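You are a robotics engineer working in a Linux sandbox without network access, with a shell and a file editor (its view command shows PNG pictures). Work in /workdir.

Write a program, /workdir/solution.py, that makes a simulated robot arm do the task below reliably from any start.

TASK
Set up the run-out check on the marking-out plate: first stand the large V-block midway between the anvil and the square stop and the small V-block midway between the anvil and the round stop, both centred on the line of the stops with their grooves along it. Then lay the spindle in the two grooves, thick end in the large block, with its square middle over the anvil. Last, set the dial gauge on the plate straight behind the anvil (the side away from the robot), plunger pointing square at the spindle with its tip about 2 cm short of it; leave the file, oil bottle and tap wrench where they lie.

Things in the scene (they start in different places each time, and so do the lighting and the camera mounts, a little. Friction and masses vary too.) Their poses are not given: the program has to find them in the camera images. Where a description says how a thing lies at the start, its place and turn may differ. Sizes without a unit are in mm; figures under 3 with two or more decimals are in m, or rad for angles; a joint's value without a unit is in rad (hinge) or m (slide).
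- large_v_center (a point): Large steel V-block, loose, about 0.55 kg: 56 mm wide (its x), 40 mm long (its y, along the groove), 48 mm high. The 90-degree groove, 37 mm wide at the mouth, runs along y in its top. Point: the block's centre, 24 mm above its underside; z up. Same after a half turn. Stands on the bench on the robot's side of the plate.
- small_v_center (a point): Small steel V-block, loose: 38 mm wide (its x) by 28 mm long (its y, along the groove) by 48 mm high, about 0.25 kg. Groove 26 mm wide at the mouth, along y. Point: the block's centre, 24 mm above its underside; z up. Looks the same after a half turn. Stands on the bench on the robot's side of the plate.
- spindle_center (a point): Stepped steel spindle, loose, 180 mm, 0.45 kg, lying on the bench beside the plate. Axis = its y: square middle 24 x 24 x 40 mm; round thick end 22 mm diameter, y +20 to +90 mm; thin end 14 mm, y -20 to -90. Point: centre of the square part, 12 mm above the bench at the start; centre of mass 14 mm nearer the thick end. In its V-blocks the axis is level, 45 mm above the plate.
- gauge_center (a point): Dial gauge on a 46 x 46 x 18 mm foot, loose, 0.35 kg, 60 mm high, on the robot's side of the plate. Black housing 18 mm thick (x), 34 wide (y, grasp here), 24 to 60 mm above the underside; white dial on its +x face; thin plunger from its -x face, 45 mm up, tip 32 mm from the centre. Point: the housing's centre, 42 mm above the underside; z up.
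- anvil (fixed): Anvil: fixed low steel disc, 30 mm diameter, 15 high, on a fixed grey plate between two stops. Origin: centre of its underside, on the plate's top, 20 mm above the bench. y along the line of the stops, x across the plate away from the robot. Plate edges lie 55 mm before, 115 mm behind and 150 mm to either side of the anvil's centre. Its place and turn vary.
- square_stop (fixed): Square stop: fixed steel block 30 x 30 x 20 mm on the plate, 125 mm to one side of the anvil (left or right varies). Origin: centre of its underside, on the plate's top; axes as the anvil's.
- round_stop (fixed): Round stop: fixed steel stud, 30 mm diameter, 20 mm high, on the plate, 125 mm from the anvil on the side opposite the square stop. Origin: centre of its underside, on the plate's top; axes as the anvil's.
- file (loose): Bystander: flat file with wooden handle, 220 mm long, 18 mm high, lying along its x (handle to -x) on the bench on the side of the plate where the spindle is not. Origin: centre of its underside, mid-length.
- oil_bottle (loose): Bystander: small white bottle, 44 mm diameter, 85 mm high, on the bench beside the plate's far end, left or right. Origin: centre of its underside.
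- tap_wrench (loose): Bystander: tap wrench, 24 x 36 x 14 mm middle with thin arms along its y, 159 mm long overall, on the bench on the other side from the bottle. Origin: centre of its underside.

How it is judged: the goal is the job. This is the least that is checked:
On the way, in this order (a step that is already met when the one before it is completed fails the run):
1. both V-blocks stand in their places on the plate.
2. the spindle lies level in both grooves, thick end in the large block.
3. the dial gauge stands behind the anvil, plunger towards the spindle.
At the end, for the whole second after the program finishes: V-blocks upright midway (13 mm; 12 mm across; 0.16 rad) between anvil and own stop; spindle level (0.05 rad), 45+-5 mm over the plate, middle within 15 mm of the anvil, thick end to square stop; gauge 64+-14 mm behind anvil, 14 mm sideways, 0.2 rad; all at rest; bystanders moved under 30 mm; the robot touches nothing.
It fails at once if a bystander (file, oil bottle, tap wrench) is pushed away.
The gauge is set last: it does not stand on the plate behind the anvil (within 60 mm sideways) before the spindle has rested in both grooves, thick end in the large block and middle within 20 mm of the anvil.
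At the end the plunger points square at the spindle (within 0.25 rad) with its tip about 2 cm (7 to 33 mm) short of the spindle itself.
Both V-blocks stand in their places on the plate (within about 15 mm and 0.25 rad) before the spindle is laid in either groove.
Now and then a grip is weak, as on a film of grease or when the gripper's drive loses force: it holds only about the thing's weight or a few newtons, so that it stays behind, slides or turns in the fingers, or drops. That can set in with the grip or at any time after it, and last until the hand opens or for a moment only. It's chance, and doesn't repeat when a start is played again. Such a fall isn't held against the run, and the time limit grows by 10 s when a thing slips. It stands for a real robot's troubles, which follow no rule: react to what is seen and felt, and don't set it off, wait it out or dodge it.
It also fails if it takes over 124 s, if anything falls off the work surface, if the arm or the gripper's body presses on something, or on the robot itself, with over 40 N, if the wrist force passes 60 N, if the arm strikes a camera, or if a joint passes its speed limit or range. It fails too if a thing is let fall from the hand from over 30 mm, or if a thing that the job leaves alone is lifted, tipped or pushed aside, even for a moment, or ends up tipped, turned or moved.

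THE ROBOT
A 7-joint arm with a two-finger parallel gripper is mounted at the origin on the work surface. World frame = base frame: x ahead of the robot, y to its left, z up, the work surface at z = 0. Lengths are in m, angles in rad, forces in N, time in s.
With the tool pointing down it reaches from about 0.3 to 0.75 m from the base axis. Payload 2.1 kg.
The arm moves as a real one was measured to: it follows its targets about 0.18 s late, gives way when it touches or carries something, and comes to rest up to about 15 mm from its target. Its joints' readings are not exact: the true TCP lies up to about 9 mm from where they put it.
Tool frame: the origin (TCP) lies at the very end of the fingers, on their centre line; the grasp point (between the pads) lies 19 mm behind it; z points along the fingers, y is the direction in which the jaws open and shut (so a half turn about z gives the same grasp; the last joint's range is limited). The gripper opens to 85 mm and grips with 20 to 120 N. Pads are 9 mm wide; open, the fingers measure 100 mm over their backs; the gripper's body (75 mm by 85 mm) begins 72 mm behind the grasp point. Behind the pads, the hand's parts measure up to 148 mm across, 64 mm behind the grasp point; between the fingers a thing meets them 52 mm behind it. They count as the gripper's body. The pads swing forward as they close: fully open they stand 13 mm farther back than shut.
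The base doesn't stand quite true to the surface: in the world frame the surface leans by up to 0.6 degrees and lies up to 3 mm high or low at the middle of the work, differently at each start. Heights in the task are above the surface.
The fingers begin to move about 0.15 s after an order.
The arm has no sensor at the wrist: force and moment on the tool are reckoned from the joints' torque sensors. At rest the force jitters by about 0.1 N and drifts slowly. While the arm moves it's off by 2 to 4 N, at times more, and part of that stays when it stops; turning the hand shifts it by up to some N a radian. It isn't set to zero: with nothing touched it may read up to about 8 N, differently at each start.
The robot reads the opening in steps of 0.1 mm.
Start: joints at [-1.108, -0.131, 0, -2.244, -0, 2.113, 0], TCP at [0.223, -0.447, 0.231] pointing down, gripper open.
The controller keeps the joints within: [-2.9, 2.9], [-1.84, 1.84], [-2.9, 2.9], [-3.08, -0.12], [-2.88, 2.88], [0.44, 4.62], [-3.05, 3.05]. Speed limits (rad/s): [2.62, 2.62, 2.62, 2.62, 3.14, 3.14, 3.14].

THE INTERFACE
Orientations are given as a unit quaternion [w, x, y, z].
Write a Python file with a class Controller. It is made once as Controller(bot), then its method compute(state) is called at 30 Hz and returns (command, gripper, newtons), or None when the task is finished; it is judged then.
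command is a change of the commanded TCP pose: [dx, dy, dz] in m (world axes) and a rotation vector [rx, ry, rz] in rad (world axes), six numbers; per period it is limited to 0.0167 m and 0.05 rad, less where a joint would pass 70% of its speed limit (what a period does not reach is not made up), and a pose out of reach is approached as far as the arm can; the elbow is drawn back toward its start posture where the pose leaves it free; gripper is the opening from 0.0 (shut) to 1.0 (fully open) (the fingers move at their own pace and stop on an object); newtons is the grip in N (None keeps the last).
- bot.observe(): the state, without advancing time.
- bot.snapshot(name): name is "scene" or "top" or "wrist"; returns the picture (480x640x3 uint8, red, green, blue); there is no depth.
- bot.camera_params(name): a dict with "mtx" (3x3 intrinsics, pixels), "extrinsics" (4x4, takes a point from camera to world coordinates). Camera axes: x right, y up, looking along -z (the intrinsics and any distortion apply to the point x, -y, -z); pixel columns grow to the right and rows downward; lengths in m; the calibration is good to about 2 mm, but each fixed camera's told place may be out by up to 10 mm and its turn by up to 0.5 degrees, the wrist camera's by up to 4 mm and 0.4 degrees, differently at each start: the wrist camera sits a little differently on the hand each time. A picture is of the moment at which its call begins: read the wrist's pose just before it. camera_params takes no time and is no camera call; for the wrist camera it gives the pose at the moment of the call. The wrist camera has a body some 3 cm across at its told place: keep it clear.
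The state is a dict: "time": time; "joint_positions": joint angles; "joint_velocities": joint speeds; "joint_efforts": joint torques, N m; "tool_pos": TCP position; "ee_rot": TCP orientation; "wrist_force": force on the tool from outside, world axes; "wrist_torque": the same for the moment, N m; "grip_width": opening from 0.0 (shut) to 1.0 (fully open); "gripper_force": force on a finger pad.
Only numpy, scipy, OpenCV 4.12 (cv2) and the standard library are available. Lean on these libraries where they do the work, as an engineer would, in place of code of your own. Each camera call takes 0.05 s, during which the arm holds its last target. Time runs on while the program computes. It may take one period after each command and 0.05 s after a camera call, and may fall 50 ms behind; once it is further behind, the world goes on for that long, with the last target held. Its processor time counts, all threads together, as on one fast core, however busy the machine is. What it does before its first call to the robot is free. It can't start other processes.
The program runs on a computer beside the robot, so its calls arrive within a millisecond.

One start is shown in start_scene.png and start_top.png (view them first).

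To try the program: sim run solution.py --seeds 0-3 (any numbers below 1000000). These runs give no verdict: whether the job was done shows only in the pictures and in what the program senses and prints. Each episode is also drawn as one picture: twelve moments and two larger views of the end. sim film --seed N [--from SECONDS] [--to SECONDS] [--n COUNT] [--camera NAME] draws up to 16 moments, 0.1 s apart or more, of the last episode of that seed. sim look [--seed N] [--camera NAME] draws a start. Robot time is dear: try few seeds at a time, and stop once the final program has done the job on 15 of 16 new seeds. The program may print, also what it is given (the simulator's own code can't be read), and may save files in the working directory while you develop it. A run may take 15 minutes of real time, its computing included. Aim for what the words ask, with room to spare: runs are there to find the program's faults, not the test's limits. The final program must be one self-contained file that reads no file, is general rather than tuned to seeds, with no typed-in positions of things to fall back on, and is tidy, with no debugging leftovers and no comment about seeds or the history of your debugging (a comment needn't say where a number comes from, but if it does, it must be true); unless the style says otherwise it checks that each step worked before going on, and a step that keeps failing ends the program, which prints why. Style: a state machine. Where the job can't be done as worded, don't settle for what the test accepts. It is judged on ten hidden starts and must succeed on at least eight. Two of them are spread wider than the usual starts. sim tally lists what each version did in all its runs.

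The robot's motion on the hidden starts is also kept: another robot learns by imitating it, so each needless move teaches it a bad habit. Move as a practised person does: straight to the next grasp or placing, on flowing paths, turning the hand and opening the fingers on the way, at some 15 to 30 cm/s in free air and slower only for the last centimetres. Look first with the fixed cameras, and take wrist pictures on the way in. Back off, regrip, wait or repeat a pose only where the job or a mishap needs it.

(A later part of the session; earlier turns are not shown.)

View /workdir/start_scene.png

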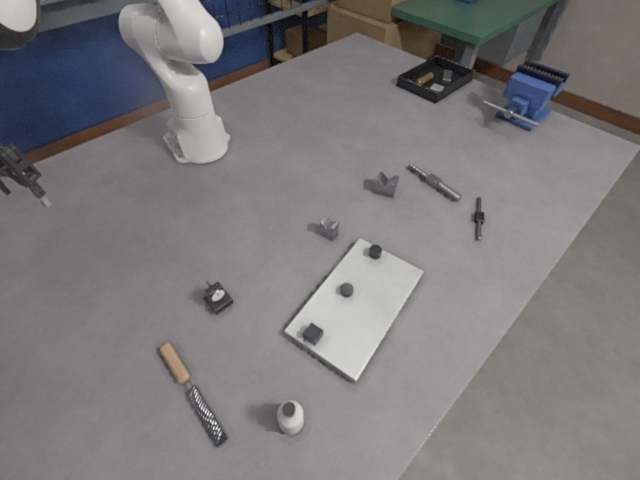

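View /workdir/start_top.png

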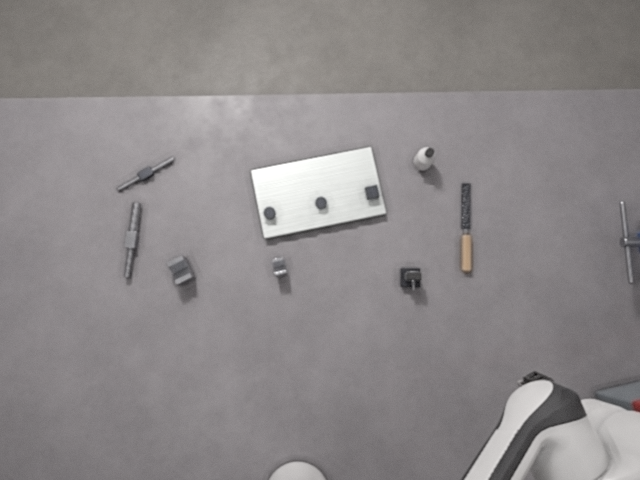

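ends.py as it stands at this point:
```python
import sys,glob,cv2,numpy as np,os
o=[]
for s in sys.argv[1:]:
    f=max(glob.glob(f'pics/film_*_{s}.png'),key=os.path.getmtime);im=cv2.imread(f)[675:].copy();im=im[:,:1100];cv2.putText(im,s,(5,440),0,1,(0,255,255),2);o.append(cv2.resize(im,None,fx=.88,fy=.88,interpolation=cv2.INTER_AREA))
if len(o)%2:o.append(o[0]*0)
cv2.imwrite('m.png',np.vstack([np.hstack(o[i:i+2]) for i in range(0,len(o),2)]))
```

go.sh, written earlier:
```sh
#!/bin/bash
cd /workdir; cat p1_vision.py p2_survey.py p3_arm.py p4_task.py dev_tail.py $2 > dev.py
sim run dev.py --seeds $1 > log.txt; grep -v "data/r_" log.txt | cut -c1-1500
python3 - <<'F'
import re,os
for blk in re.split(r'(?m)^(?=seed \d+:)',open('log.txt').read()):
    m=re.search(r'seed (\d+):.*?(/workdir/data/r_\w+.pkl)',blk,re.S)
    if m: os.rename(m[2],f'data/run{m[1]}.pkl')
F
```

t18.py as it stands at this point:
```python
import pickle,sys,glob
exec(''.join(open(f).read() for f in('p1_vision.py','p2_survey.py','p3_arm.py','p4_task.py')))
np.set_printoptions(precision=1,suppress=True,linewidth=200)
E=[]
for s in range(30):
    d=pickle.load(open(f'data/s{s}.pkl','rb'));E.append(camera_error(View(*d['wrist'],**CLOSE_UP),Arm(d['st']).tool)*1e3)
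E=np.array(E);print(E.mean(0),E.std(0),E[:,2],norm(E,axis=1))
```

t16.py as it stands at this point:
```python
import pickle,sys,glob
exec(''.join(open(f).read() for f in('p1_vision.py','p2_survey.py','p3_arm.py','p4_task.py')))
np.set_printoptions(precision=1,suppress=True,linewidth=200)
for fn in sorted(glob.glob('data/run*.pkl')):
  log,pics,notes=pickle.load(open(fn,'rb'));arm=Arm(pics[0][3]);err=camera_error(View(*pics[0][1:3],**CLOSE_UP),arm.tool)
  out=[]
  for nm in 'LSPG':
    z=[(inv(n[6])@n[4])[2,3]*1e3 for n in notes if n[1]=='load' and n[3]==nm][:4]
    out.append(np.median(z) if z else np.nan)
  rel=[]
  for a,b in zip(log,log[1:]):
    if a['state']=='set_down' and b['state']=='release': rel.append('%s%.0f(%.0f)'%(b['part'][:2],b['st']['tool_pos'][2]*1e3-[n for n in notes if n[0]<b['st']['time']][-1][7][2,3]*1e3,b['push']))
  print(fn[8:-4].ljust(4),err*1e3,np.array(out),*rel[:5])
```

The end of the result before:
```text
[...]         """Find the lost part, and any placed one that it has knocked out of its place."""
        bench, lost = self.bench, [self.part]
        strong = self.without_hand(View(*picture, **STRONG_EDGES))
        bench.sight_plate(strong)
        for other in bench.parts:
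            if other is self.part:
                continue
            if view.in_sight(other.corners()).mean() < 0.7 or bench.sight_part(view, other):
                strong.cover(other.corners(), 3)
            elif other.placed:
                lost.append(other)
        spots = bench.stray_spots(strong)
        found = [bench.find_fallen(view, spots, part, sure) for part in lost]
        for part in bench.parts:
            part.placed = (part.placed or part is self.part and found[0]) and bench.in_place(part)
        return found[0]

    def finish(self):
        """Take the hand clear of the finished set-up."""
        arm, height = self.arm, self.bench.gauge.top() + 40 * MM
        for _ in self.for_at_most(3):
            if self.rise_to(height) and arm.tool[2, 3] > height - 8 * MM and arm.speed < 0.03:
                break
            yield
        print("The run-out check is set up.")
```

```bash
cd /workdir; sim run solution.py --seeds 200-203; python3 ends.py 200 201 202 203
```

View /workdir/m.png

```text
seed 200: ran (32.29 s, 1.69 s of it while the program computed)
  peaks (forces smoothed over 0.04 s; joint_speed as a share of its limit): {'wrist_N': 14.33, 'joint_speed': 0.53}
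  printed:
    The run-out check is set up.
seed 201: ran (32.44 s, 1.68 s of it while the program computed)
  peaks (forces smoothed over 0.04 s; joint_speed as a share of its limit): {'wrist_N': 11.47, 'joint_speed': 0.44}
  printed:
    The grip on the small V-block is giving way.
    The run-out check is set up.
seed 202: ran (32.06 s, 1.31 s of it while the program computed)
  peaks (forces smoothed over 0.04 s; joint_speed as a share of its limit): {'wrist_N': 10.97, 'joint_speed': 0.5}
  printed:
    The run-out check is set up.
seed 203: ran (31.72 s, 1.55 s of it while the program computed)
  peaks (forces smoothed over 0.04 s; joint_speed as a share of its limit): {'wrist_N': 15.12, 'joint_speed': 0.49}
  printed:
    The run-out check is set up.
seed 200 drawn, picture: /workdir/pics/film_67_200.png
seed 201 drawn, picture: /workdir/pics/film_67_201.png
seed 202 drawn, picture: /workdir/pics/film_67_202.png
seed 203 drawn, picture: /workdir/pics/film_67_203.png
4 run
```

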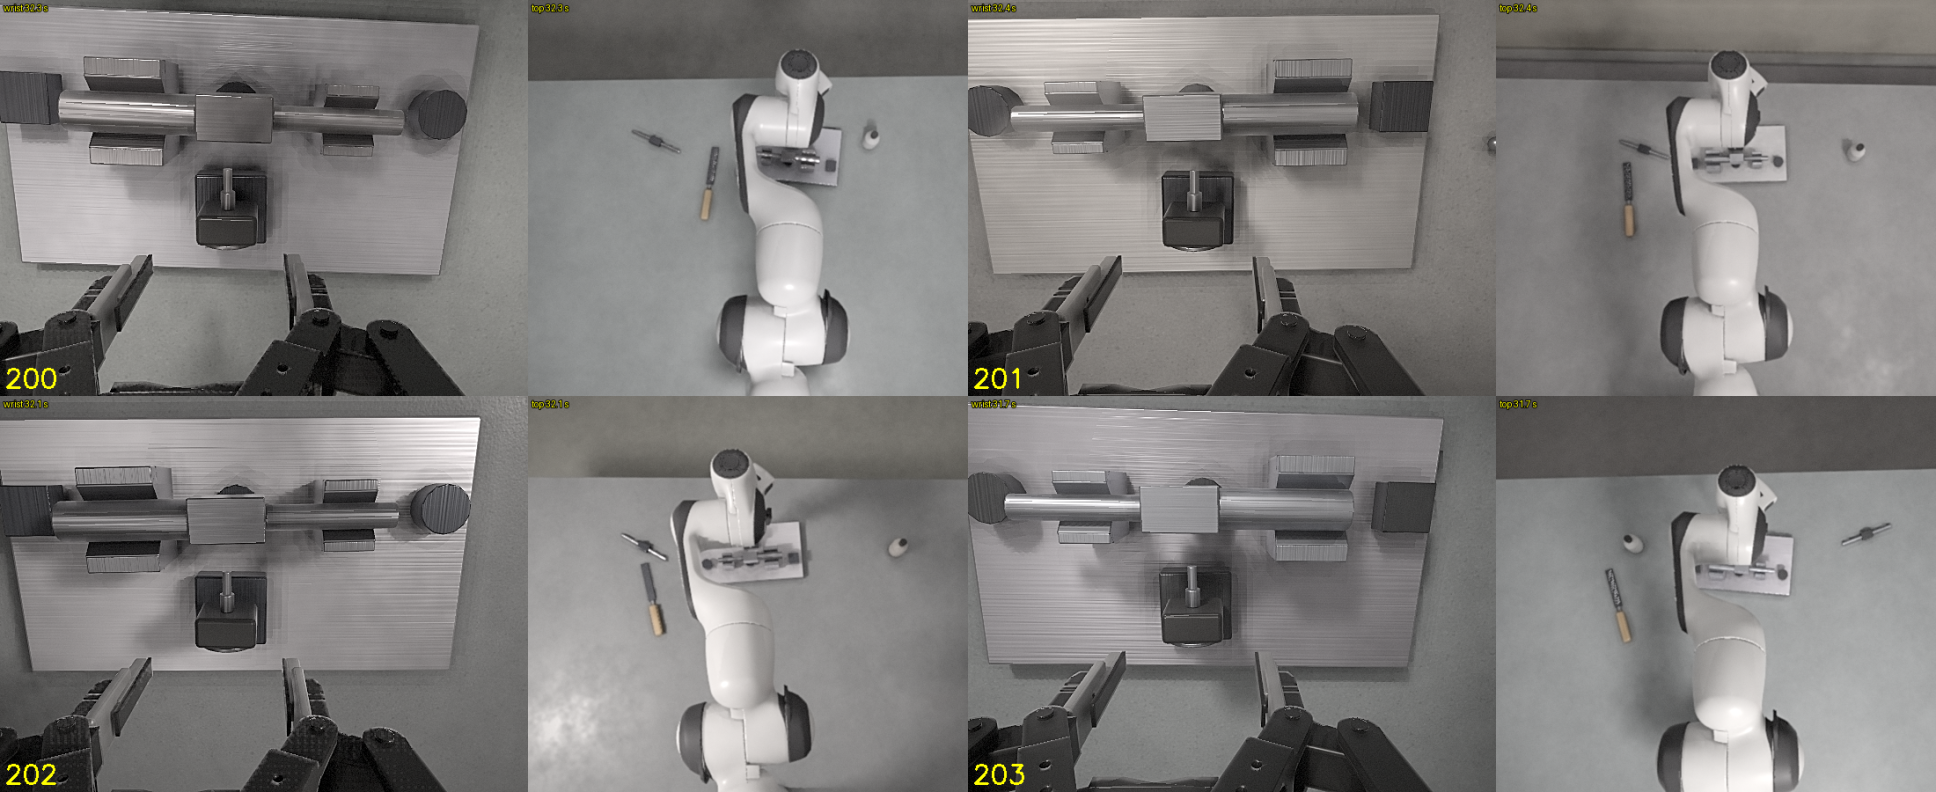

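```bash
cd /workdir; sim run solution.py --seeds 204-209 | grep -v "drawn\|printed:"; python3 ends.py 204 205 206 207 208 209
```

View /workdir/m.png

```text
seed 204: ran (30.84 s, 1.86 s of it while the program computed)
  peaks (forces smoothed over 0.04 s; joint_speed as a share of its limit): {'wrist_N': 13.94, 'joint_speed': 0.49}
    The run-out check is set up.
seed 205: ran (38.36 s, 4.26 s of it while the program computed)
  peaks (forces smoothed over 0.04 s; joint_speed as a share of its limit): {'wrist_N': 15.25, 'joint_speed': 0.48}
    The small V-block is not where it should be: looking for it.
    The run-out check is set up.
seed 206: ran (32.45 s, 1.77 s of it while the program computed)
  peaks (forces smoothed over 0.04 s; joint_speed as a share of its limit): {'wrist_N': 13.79, 'joint_speed': 0.52}
    The run-out check is set up.
seed 207: ran (33.12 s, 2.3 s of it while the program computed)
  peaks (forces smoothed over 0.04 s; joint_speed as a share of its limit): {'wrist_N': 8.78, 'joint_speed': 0.44}
    The small V-block is not where it should be: looking for it.
    The run-out check is set up.
seed 208: ran (33.22 s, 1.74 s of it while the program computed)
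  peaks (forces smoothed over 0.04 s; joint_speed as a share of its limit): {'wrist_N': 11.12, 'joint_speed': 0.45}
    The run-out check is set up.
seed 209: ran (33.53 s, 1.7 s of it while the program computed)
  peaks (forces smoothed over 0.04 s; joint_speed as a share of its limit): {'wrist_N': 14.94, 'joint_speed': 0.51}
    The run-out check is set up.
6 run
```

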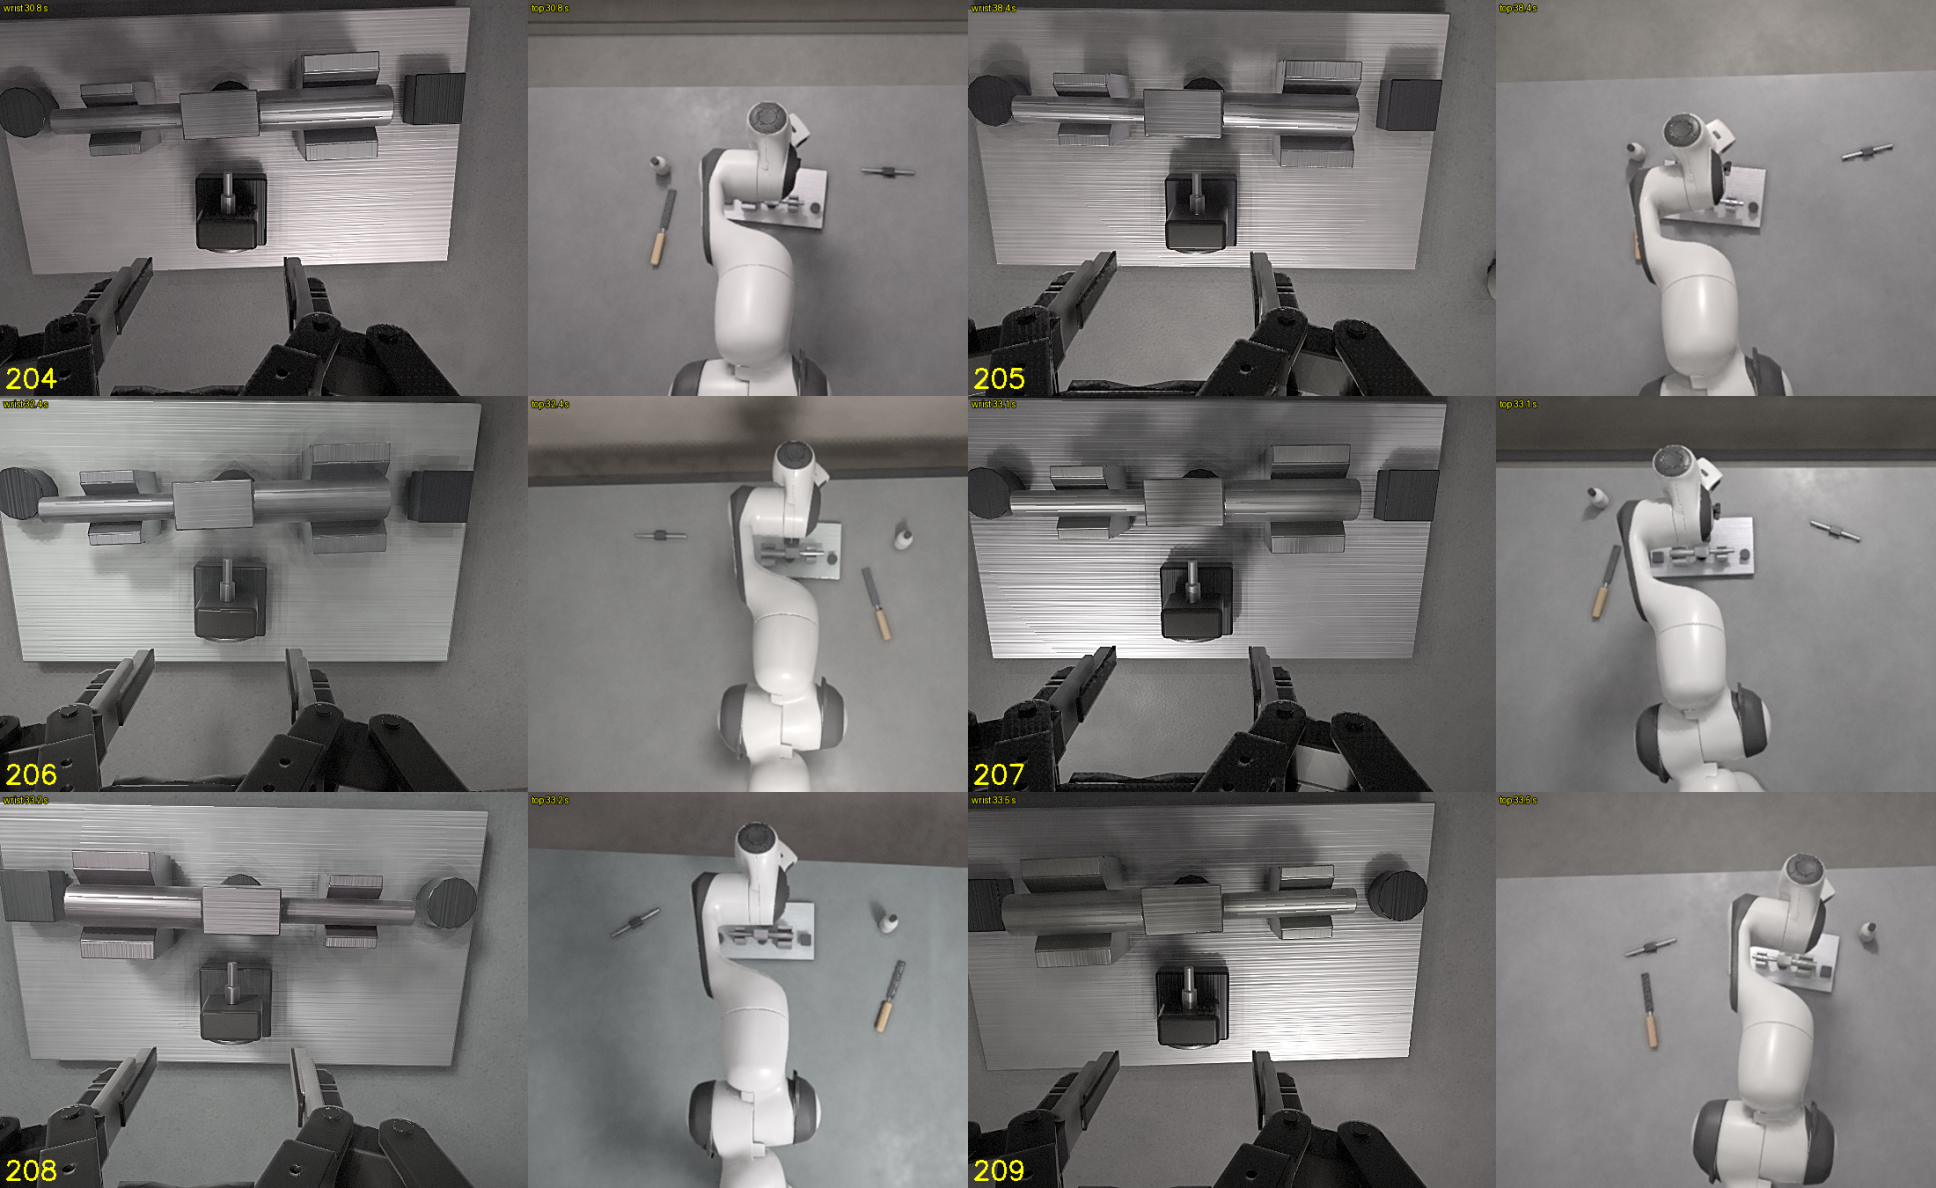

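```bash
cd /workdir; sim film --seed 205 --from 9 --to 21 --n 16 --camera wrist; sim film --seed 207 --from 9 --to 18 --n 16 --camera wrist
```

```text
picture: /workdir/pics/part_2_205.png
picture: /workdir/pics/part_3_207.png
```

View /workdir/pics/part_2_205.png

View /workdir/pics/part_3_207.png

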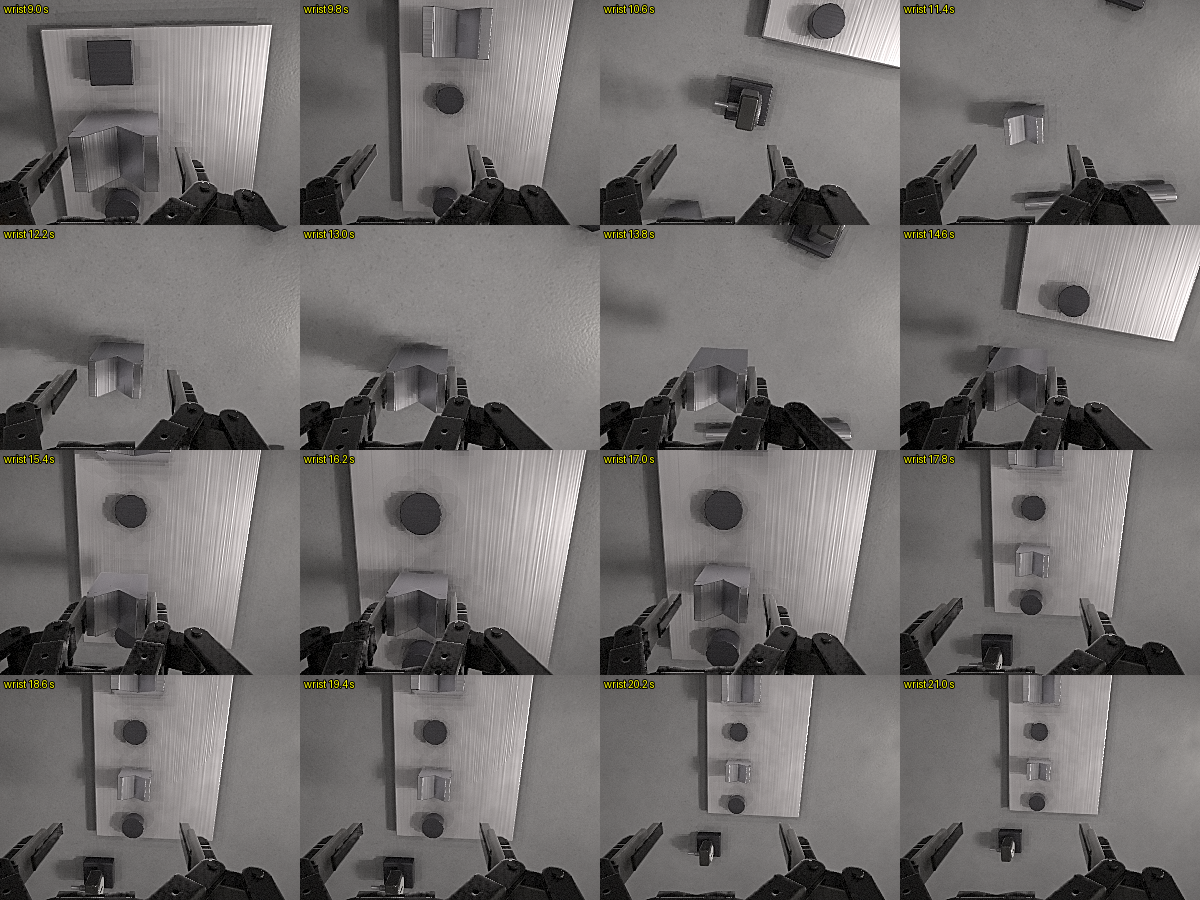

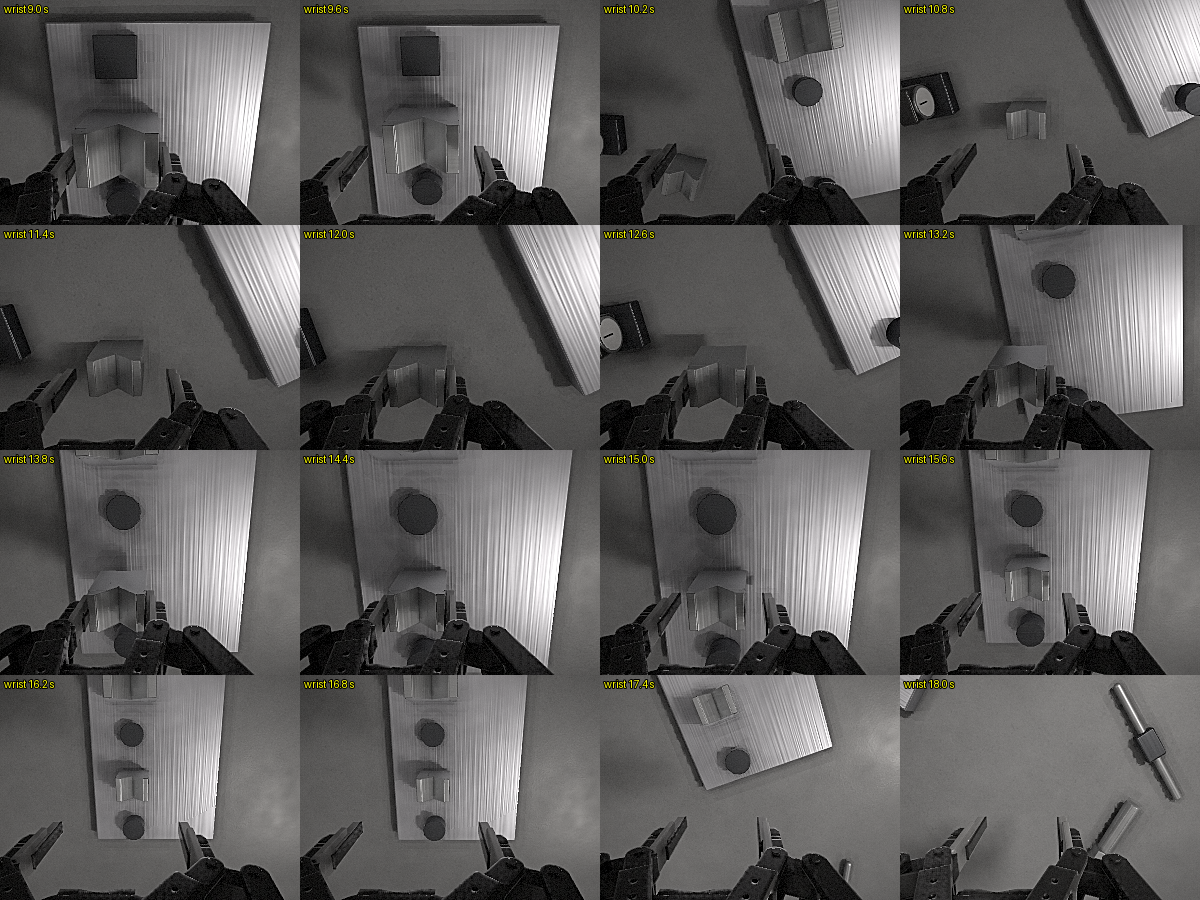

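```bash
cd /workdir; ./go.sh 205,207 || true; for s in 205 207; do python3 show.py $s n 9 23 | grep " S " | cut -c1-100; done; python3 show.py 205 p 15 23; cp m.png m0.png;  python3 show.py 207 p 13.5 17; python3 -c "
import cv2,numpy as np
a,b=cv2.imread('m0.png'),cv2.imread('m.png');w=min(a.shape[1],b.shape[1]);cv2.imwrite('m.png',np.vstack([a[:,:w],b[:,:w]]))"
```

View /workdir/m.png

```text
seed 205: ran (25.17 s, 4.32 s of it while the program computed)
  peaks (forces smoothed over 0.04 s; joint_speed as a share of its limit): {'wrist_N': 15.47, 'joint_speed': 0.35}
    survey@0.0 reach:la0@1.8 grip@5.5 carry@6.0 set_down@7.3 release@8.4 reach:sm0@8.9 The small V-block is not where it should be: looking for it.
    recover@11.9 reach:sm0@13.3 grip@14.9 carry@15.3 set_down@17.4 release@18.6 The small V-block is not where it should be: looking for it.
    recover@19.1 Giving up: the small V-block is nowhere to be seen.
    
    large V-block True 1 [ 3.4 63.9 29.7] -0.007; small V-block False 2 [ -2.1 -54.1  21.9] -3.132; spindle False 0 [   3.8 -444.9  -13.9] -1.167; dial gauge False 0 [ -54.9 -223.3   17.3] 0.031; 
seed 207: ran (31.18 s, 1.58 s of it while the program computed)
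  peaks (forces smoothed over 0.04 s; joint_speed as a share of its limit): {'wrist_N': 8.96, 'joint_speed': 0.46}
    survey@0.0 reach:la0@1.8 grip@4.7 carry@5.1 set_down@7.2 release@8.3 reach:sm0@8.9 grip@10.9 carry@11.4 set_down@12.6 release@13.8 reach:sp0@14.3 grip@17.2 carry@17.6 set_down@20.3 release@21.6 reach:di0@22.0 grip@24.4 carry@24.8 set_down@26.9 release@28.7 finish@29.2 The run-out check is set up.
    end@29.9 
    large V-block True 1 [-0.8 59.1 23.3] -3.136; small V-block True 1 [  6.5 -61.   27.1] -3.129; spindle True 1 [ 6.  -2.1 46.2] 0.015; dial gauge True 1 [69.9  1.4 35.8] 0.02; 
seed 205 drawn, picture: /workdir/pics/film_75_205.png
seed 207 drawn, picture: /workdir/pics/film_75_207.png
2 run
10.73 part 10 S 0.40 [ 417.  -273.5   24.4] yaw 0.204 up 0.00 tool [ 438.5 -197.    96.9] [0.0, 0.0,
11.12 part 11 S 0.41 [ 416.1 -272.    22.5] yaw 0.338 up 0.00 tool [ 419.1 -257.4   95.6] [0.0, 0.0,
11.50 part 12 S 0.42 [ 416.3 -272.1   23.7] yaw 0.230 up 0.00 tool [ 414.2 -269.3   94.7] [0.0, 0.0,
11.88 part 13 S 0.40 [ 416.3 -271.8   23.3] yaw 0.283 up 0.00 tool [ 414.5 -268.6   94.6] [0.0, 0.0,
12.80 hunt 14 S 0.64 [ 410.4 -277.3   23.9] yaw -2.914 up 0.00 tool [ 414.6 -266.9  164.9] [0.0, 0.1
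13.30 part 15 S 0.65 [ 410.1 -276.6   25.8] yaw -2.898 up 0.00 tool [ 413.9 -266.4  162.2] [0.0, 0.3
13.68 part 16 S 0.63 [ 410.1 -276.8   24.8] yaw -2.911 up 0.00 tool [ 414.6 -268.8  153.4] [0.0, 0.4
14.03 part 17 S 0.54 [ 411.7 -275.    24.4] yaw -2.921 up 0.00 tool [ 411.  -276.1  104.3] [0.0, 0.4
14.42 part 18 S 0.64 [ 411.5 -273.5   25. ] yaw -2.905 up 0.00 tool [ 411.  -277.7   67.2] [0.0, 0.5
15.90 load 19 S 0.66 0.66 0.66 [-2.5  0.1 -9.9] yaw -2.932 up 0.00 tool [ 411.9 -272.7   43.9] [0.0,
16.48 load 20 S 0.67 0.67 0.67 [ -2.5   0.2 -10. ] yaw -3.000 up 0.01 tool [ 436.2 -213.7   96.8] [0
17.03 load 21 S 0.59 0.59 0.58 [-2.6  0.2 -9.9] yaw -3.121 up 0.00 tool [497.4 -93.4  90.2] [0.0, 0.
17.58 load 22 S 0.57 0.57 0.57 [-2.5  0.3 -9.6] yaw 3.054 up 0.00 tool [546.9  15.8  93. ] [0.0, 0.5
18.17 load 23 S 0.57 0.57 0.58 [-2.6  0.4 -9.8] yaw 3.026 up 0.00 tool [557.4  34.9  57.6] [0.0, 0.5
19.12 part 24 S 0.40 [564.4  35.3  49.6] yaw 2.997 up 0.01 tool [558.3  34.8  37.8] [0.0, 0.58, 0.75
20.27 hunt 25 S 0.47 [557.2  26.   44.9] yaw -1.797 up 1.78 tool [557.5  37.4 163. ] [0.0, 0.58, 0.7
22.70 hunt 26 S 0.47 [535.9  30.8  44.4] yaw -0.090 up 1.57 tool [557.9  37.8 271.5] [0.0, 0.58, 0.7
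9.72 part 12 S 0.71 [522.6  25.3  28.4] yaw 2.655 up 0.00 tool [581.6  78.4 102.6] [0.0, 0.0, 0.75, 
10.07 part 13 S 0.75 [522.9  27.6  30.1] yaw 2.667 up 0.00 tool [533.3  38.2  99.2] [0.0, 0.0, 0.75,
10.45 part 14 S 0.66 [522.7  28.4  30.6] yaw 2.660 up 0.00 tool [523.4  26.   76.3] [0.0, 0.0, 0.75,
11.93 load 15 S 0.69 0.69 0.69 [ -1.6  -0.1 -10.7] yaw 2.675 up 0.00 tool [523.1  28.3  48.3] [0.0, 
12.48 load 16 S 0.61 0.61 0.64 [ -1.6   0.1 -10.6] yaw 2.924 up 0.01 tool [605.5  35.5  88. ] [0.0, 
13.03 load 17 S 0.60 0.60 0.60 [ -1.6   0.2 -10.7] yaw -3.124 up 0.01 tool [680.1  35.2  77.6] [0.0,
14.35 part 18 S 0.46 [687.5  36.9  55. ] yaw -3.090 up 0.00 tool [681.8  35.6  42.3] [0.0, 0.0, 0.75
```

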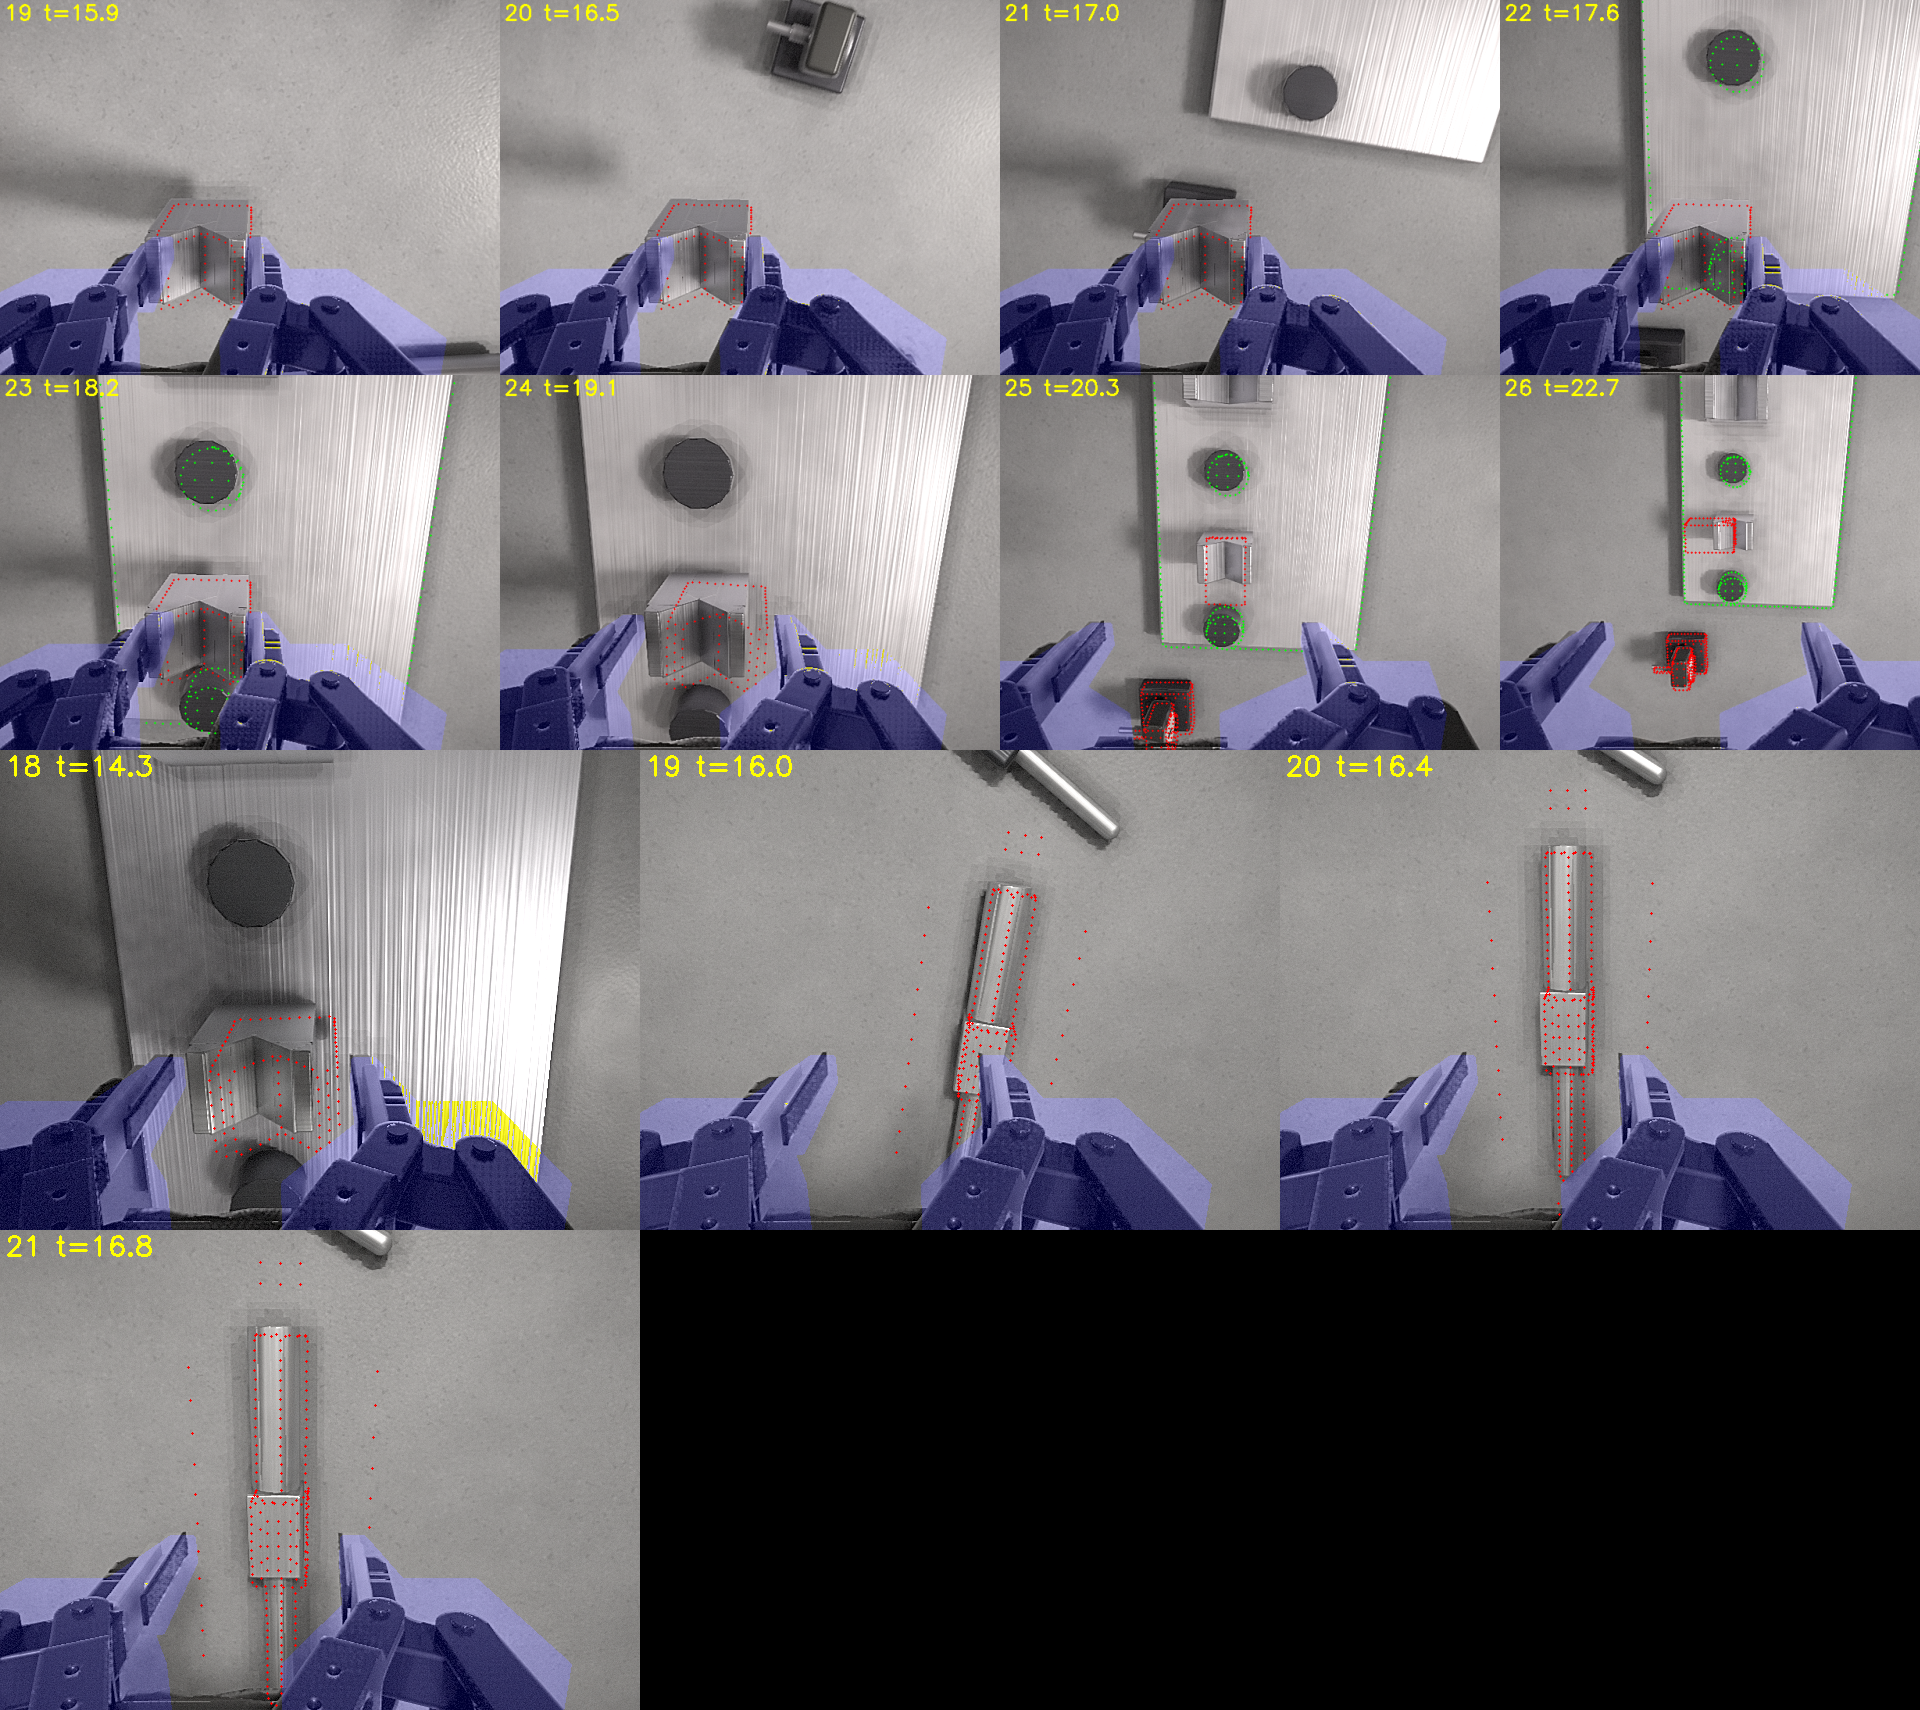

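```bash
cd /workdir; export OMP_NUM_THREADS=1; cp data/run205.pkl data/bad205.pkl; cp data/run207.pkl data/bad207.pkl; cat > t20.py <<'EOF'
import pickle,sys,glob,copy
exec(''.join(open(f).read() for f in('p1_vision.py','p2_survey.py','p3_arm.py','p4_task.py')))
def variant(sh,k):
    s=copy.copy(sh);s.looks=sh.looks*k;return s
KS=(1,.4,0);rng=np.random.default_rng(0);R=[];o=[]
for fn in sorted(glob.glob('data/run*.pkl'))[int(sys.argv[1])::2]:
  log,pics,notes=pickle.load(open(fn,'rb'));C=Controller(None)
  C.arm=Arm(pics[0][3]);err=camera_error(View(*pics[0][1:3],**CLOSE_UP),C.arm.tool)
  for t,k,i,nm,w,sc,tool,an,lead in notes:
    if k!='part' or nm not in 'LS' or w[2,2]<.98 or t>21 or sc[0]<.35: continue
    C.arm=arm=Arm(pics[i][3]);pic=pics[i][1],dict(mtx=pics[i][2]['mtx'],extrinsics=nudged(np.array(pics[i][2]['extrinsics']),-arm.tool[:3,:3]@err))
    v=View(*pic,**CLOSE_UP)
    rel=arm.tool[2,3]<w[2,3]+10*MM
    if not rel: C.without_hand(v)
    B=Bench();B.aligned=True;p=B.parts['LS'.index(nm)];base=p.shape;res=[]
    w0=nudged(levelled(w),np.r_[rng.normal(0,2*MM,2),0],rng.normal(0,.02)*UP)
    for kk in KS:
      for close in (True,False):
        p.shape=variant(base,kk);p.where=w0;p.seen_closely=close;p.good_fit=0;B.sight_part(v,p);res.append((v.score(p.shape,p.where),p.where))
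    R.append((fn[8:-4],i,nm,rel,res))
    d=max(norm((a[1]-b[1])[:2,3]) for a in res for b in res)
    if d>3.5*MM:
        print(fn[8:-4],i,nm,int(rel),*['%.2f(%.0f)'%(s,norm((x-res[4][1])[:2,3])*1e3) for s,x in res])
        im=cv2.convertScaleAbs(pics[i][1][...,::-1],alpha=1.4)
        for (s,x),c in ((res[0],(0,0,255)),(res[4],(0,255,0))):
          for q in v.samples(base,x)[1]: cv2.circle(im,tuple((q+.5).astype(int).tolist()),1,c,-1)
        c=np.clip(v.project(w[:3,3]).astype(int),(120,120),(520,360));im=im[c[1]-120:c[1]+120,c[0]-120:c[0]+120].copy();cv2.putText(im,fn[8:-4]+' %d'%i,(3,20),0,.7,(0,255,255),2);o.append(im)
S=np.array([[s for s,_ in r[4]] for r in R]);print(len(R),np.percentile(S,[0,2,10,50],axis=0).round(2))
pickle.dump(o,open('o%s.pkl'%sys.argv[1],'wb'))
EOF
python3 t20.py 0 > a.txt & python3 t20.py 1 > b.txt; wait; cat a.txt b.txt; python3 -c "
import pickle,cv2,numpy as np
o=pickle.load(open('o0.pkl','rb'))+pickle.load(open('o1.pkl','rb'))
while len(o)%8:o.append(o[0]*0)
cv2.imwrite('m.png',np.vstack([np.hstack(o[i:i+8]) for i in range(0,len(o),8)]))"
```

View /workdir/m.png

```text
100 11 S 0 0.52(5) 0.54(6) 0.46(5) 0.50(6) 0.43(0) 0.47(6)
100 18 S 1 0.67(3) 0.38(5) 0.62(3) 0.56(0) 0.55(0) 0.55(0)
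108 16 S 1 0.71(0) 0.28(26) 0.71(0) 0.71(0) 0.71(0) 0.71(0)
110 9 L 1 0.64(0) 0.41(3) 0.61(0) 0.60(1) 0.60(0) 0.59(1)
205 4 L 0 0.70(0) 0.42(9) 0.71(0) 0.70(0) 0.72(0) 0.71(0)
205 9 L 1 0.58(2) 0.36(11) 0.60(2) 0.53(3) 0.60(0) 0.54(3)
205 10 S 0 0.59(0) 0.41(7) 0.62(0) 0.63(3) 0.64(0) 0.64(3)
205 12 S 0 0.58(0) 0.43(5) 0.61(0) 0.42(5) 0.62(0) 0.62(0)
205 13 S 0 0.39(6) 0.39(6) 0.54(0) 0.38(6) 0.56(0) 0.56(2)
205 18 S 0 0.64(0) 0.58(1) 0.67(0) 0.46(4) 0.69(0) 0.47(4)
205 24 S 1 0.38(6) 0.38(6) 0.59(0) 0.48(0) 0.63(0) 0.52(0)
102 [[0.38 0.28 0.46 0.38 0.43 0.42]
 [0.46 0.38 0.56 0.45 0.55 0.47]
 [0.64 0.5  0.61 0.56 0.6  0.56]
 [0.76 0.74 0.71 0.7  0.68 0.67]]
1 13 S 0 0.76(0) 0.71(1) 0.70(0) 0.65(1) 0.66(0) 0.52(7)
207 18 S 1 0.43(5) 0.44(12) 0.52(0) 0.45(0) 0.55(0) 0.57(0)
4 16 S 1 0.58(0) 0.34(5) 0.62(0) 0.40(3) 0.65(0) 0.43(3)
91 [[0.43 0.34 0.51 0.36 0.49 0.35]
 [0.54 0.44 0.52 0.44 0.53 0.45]
 [0.63 0.59 0.63 0.58 0.61 0.55]
 [0.76 0.73 0.7  0.69 0.67 0.66]]
```

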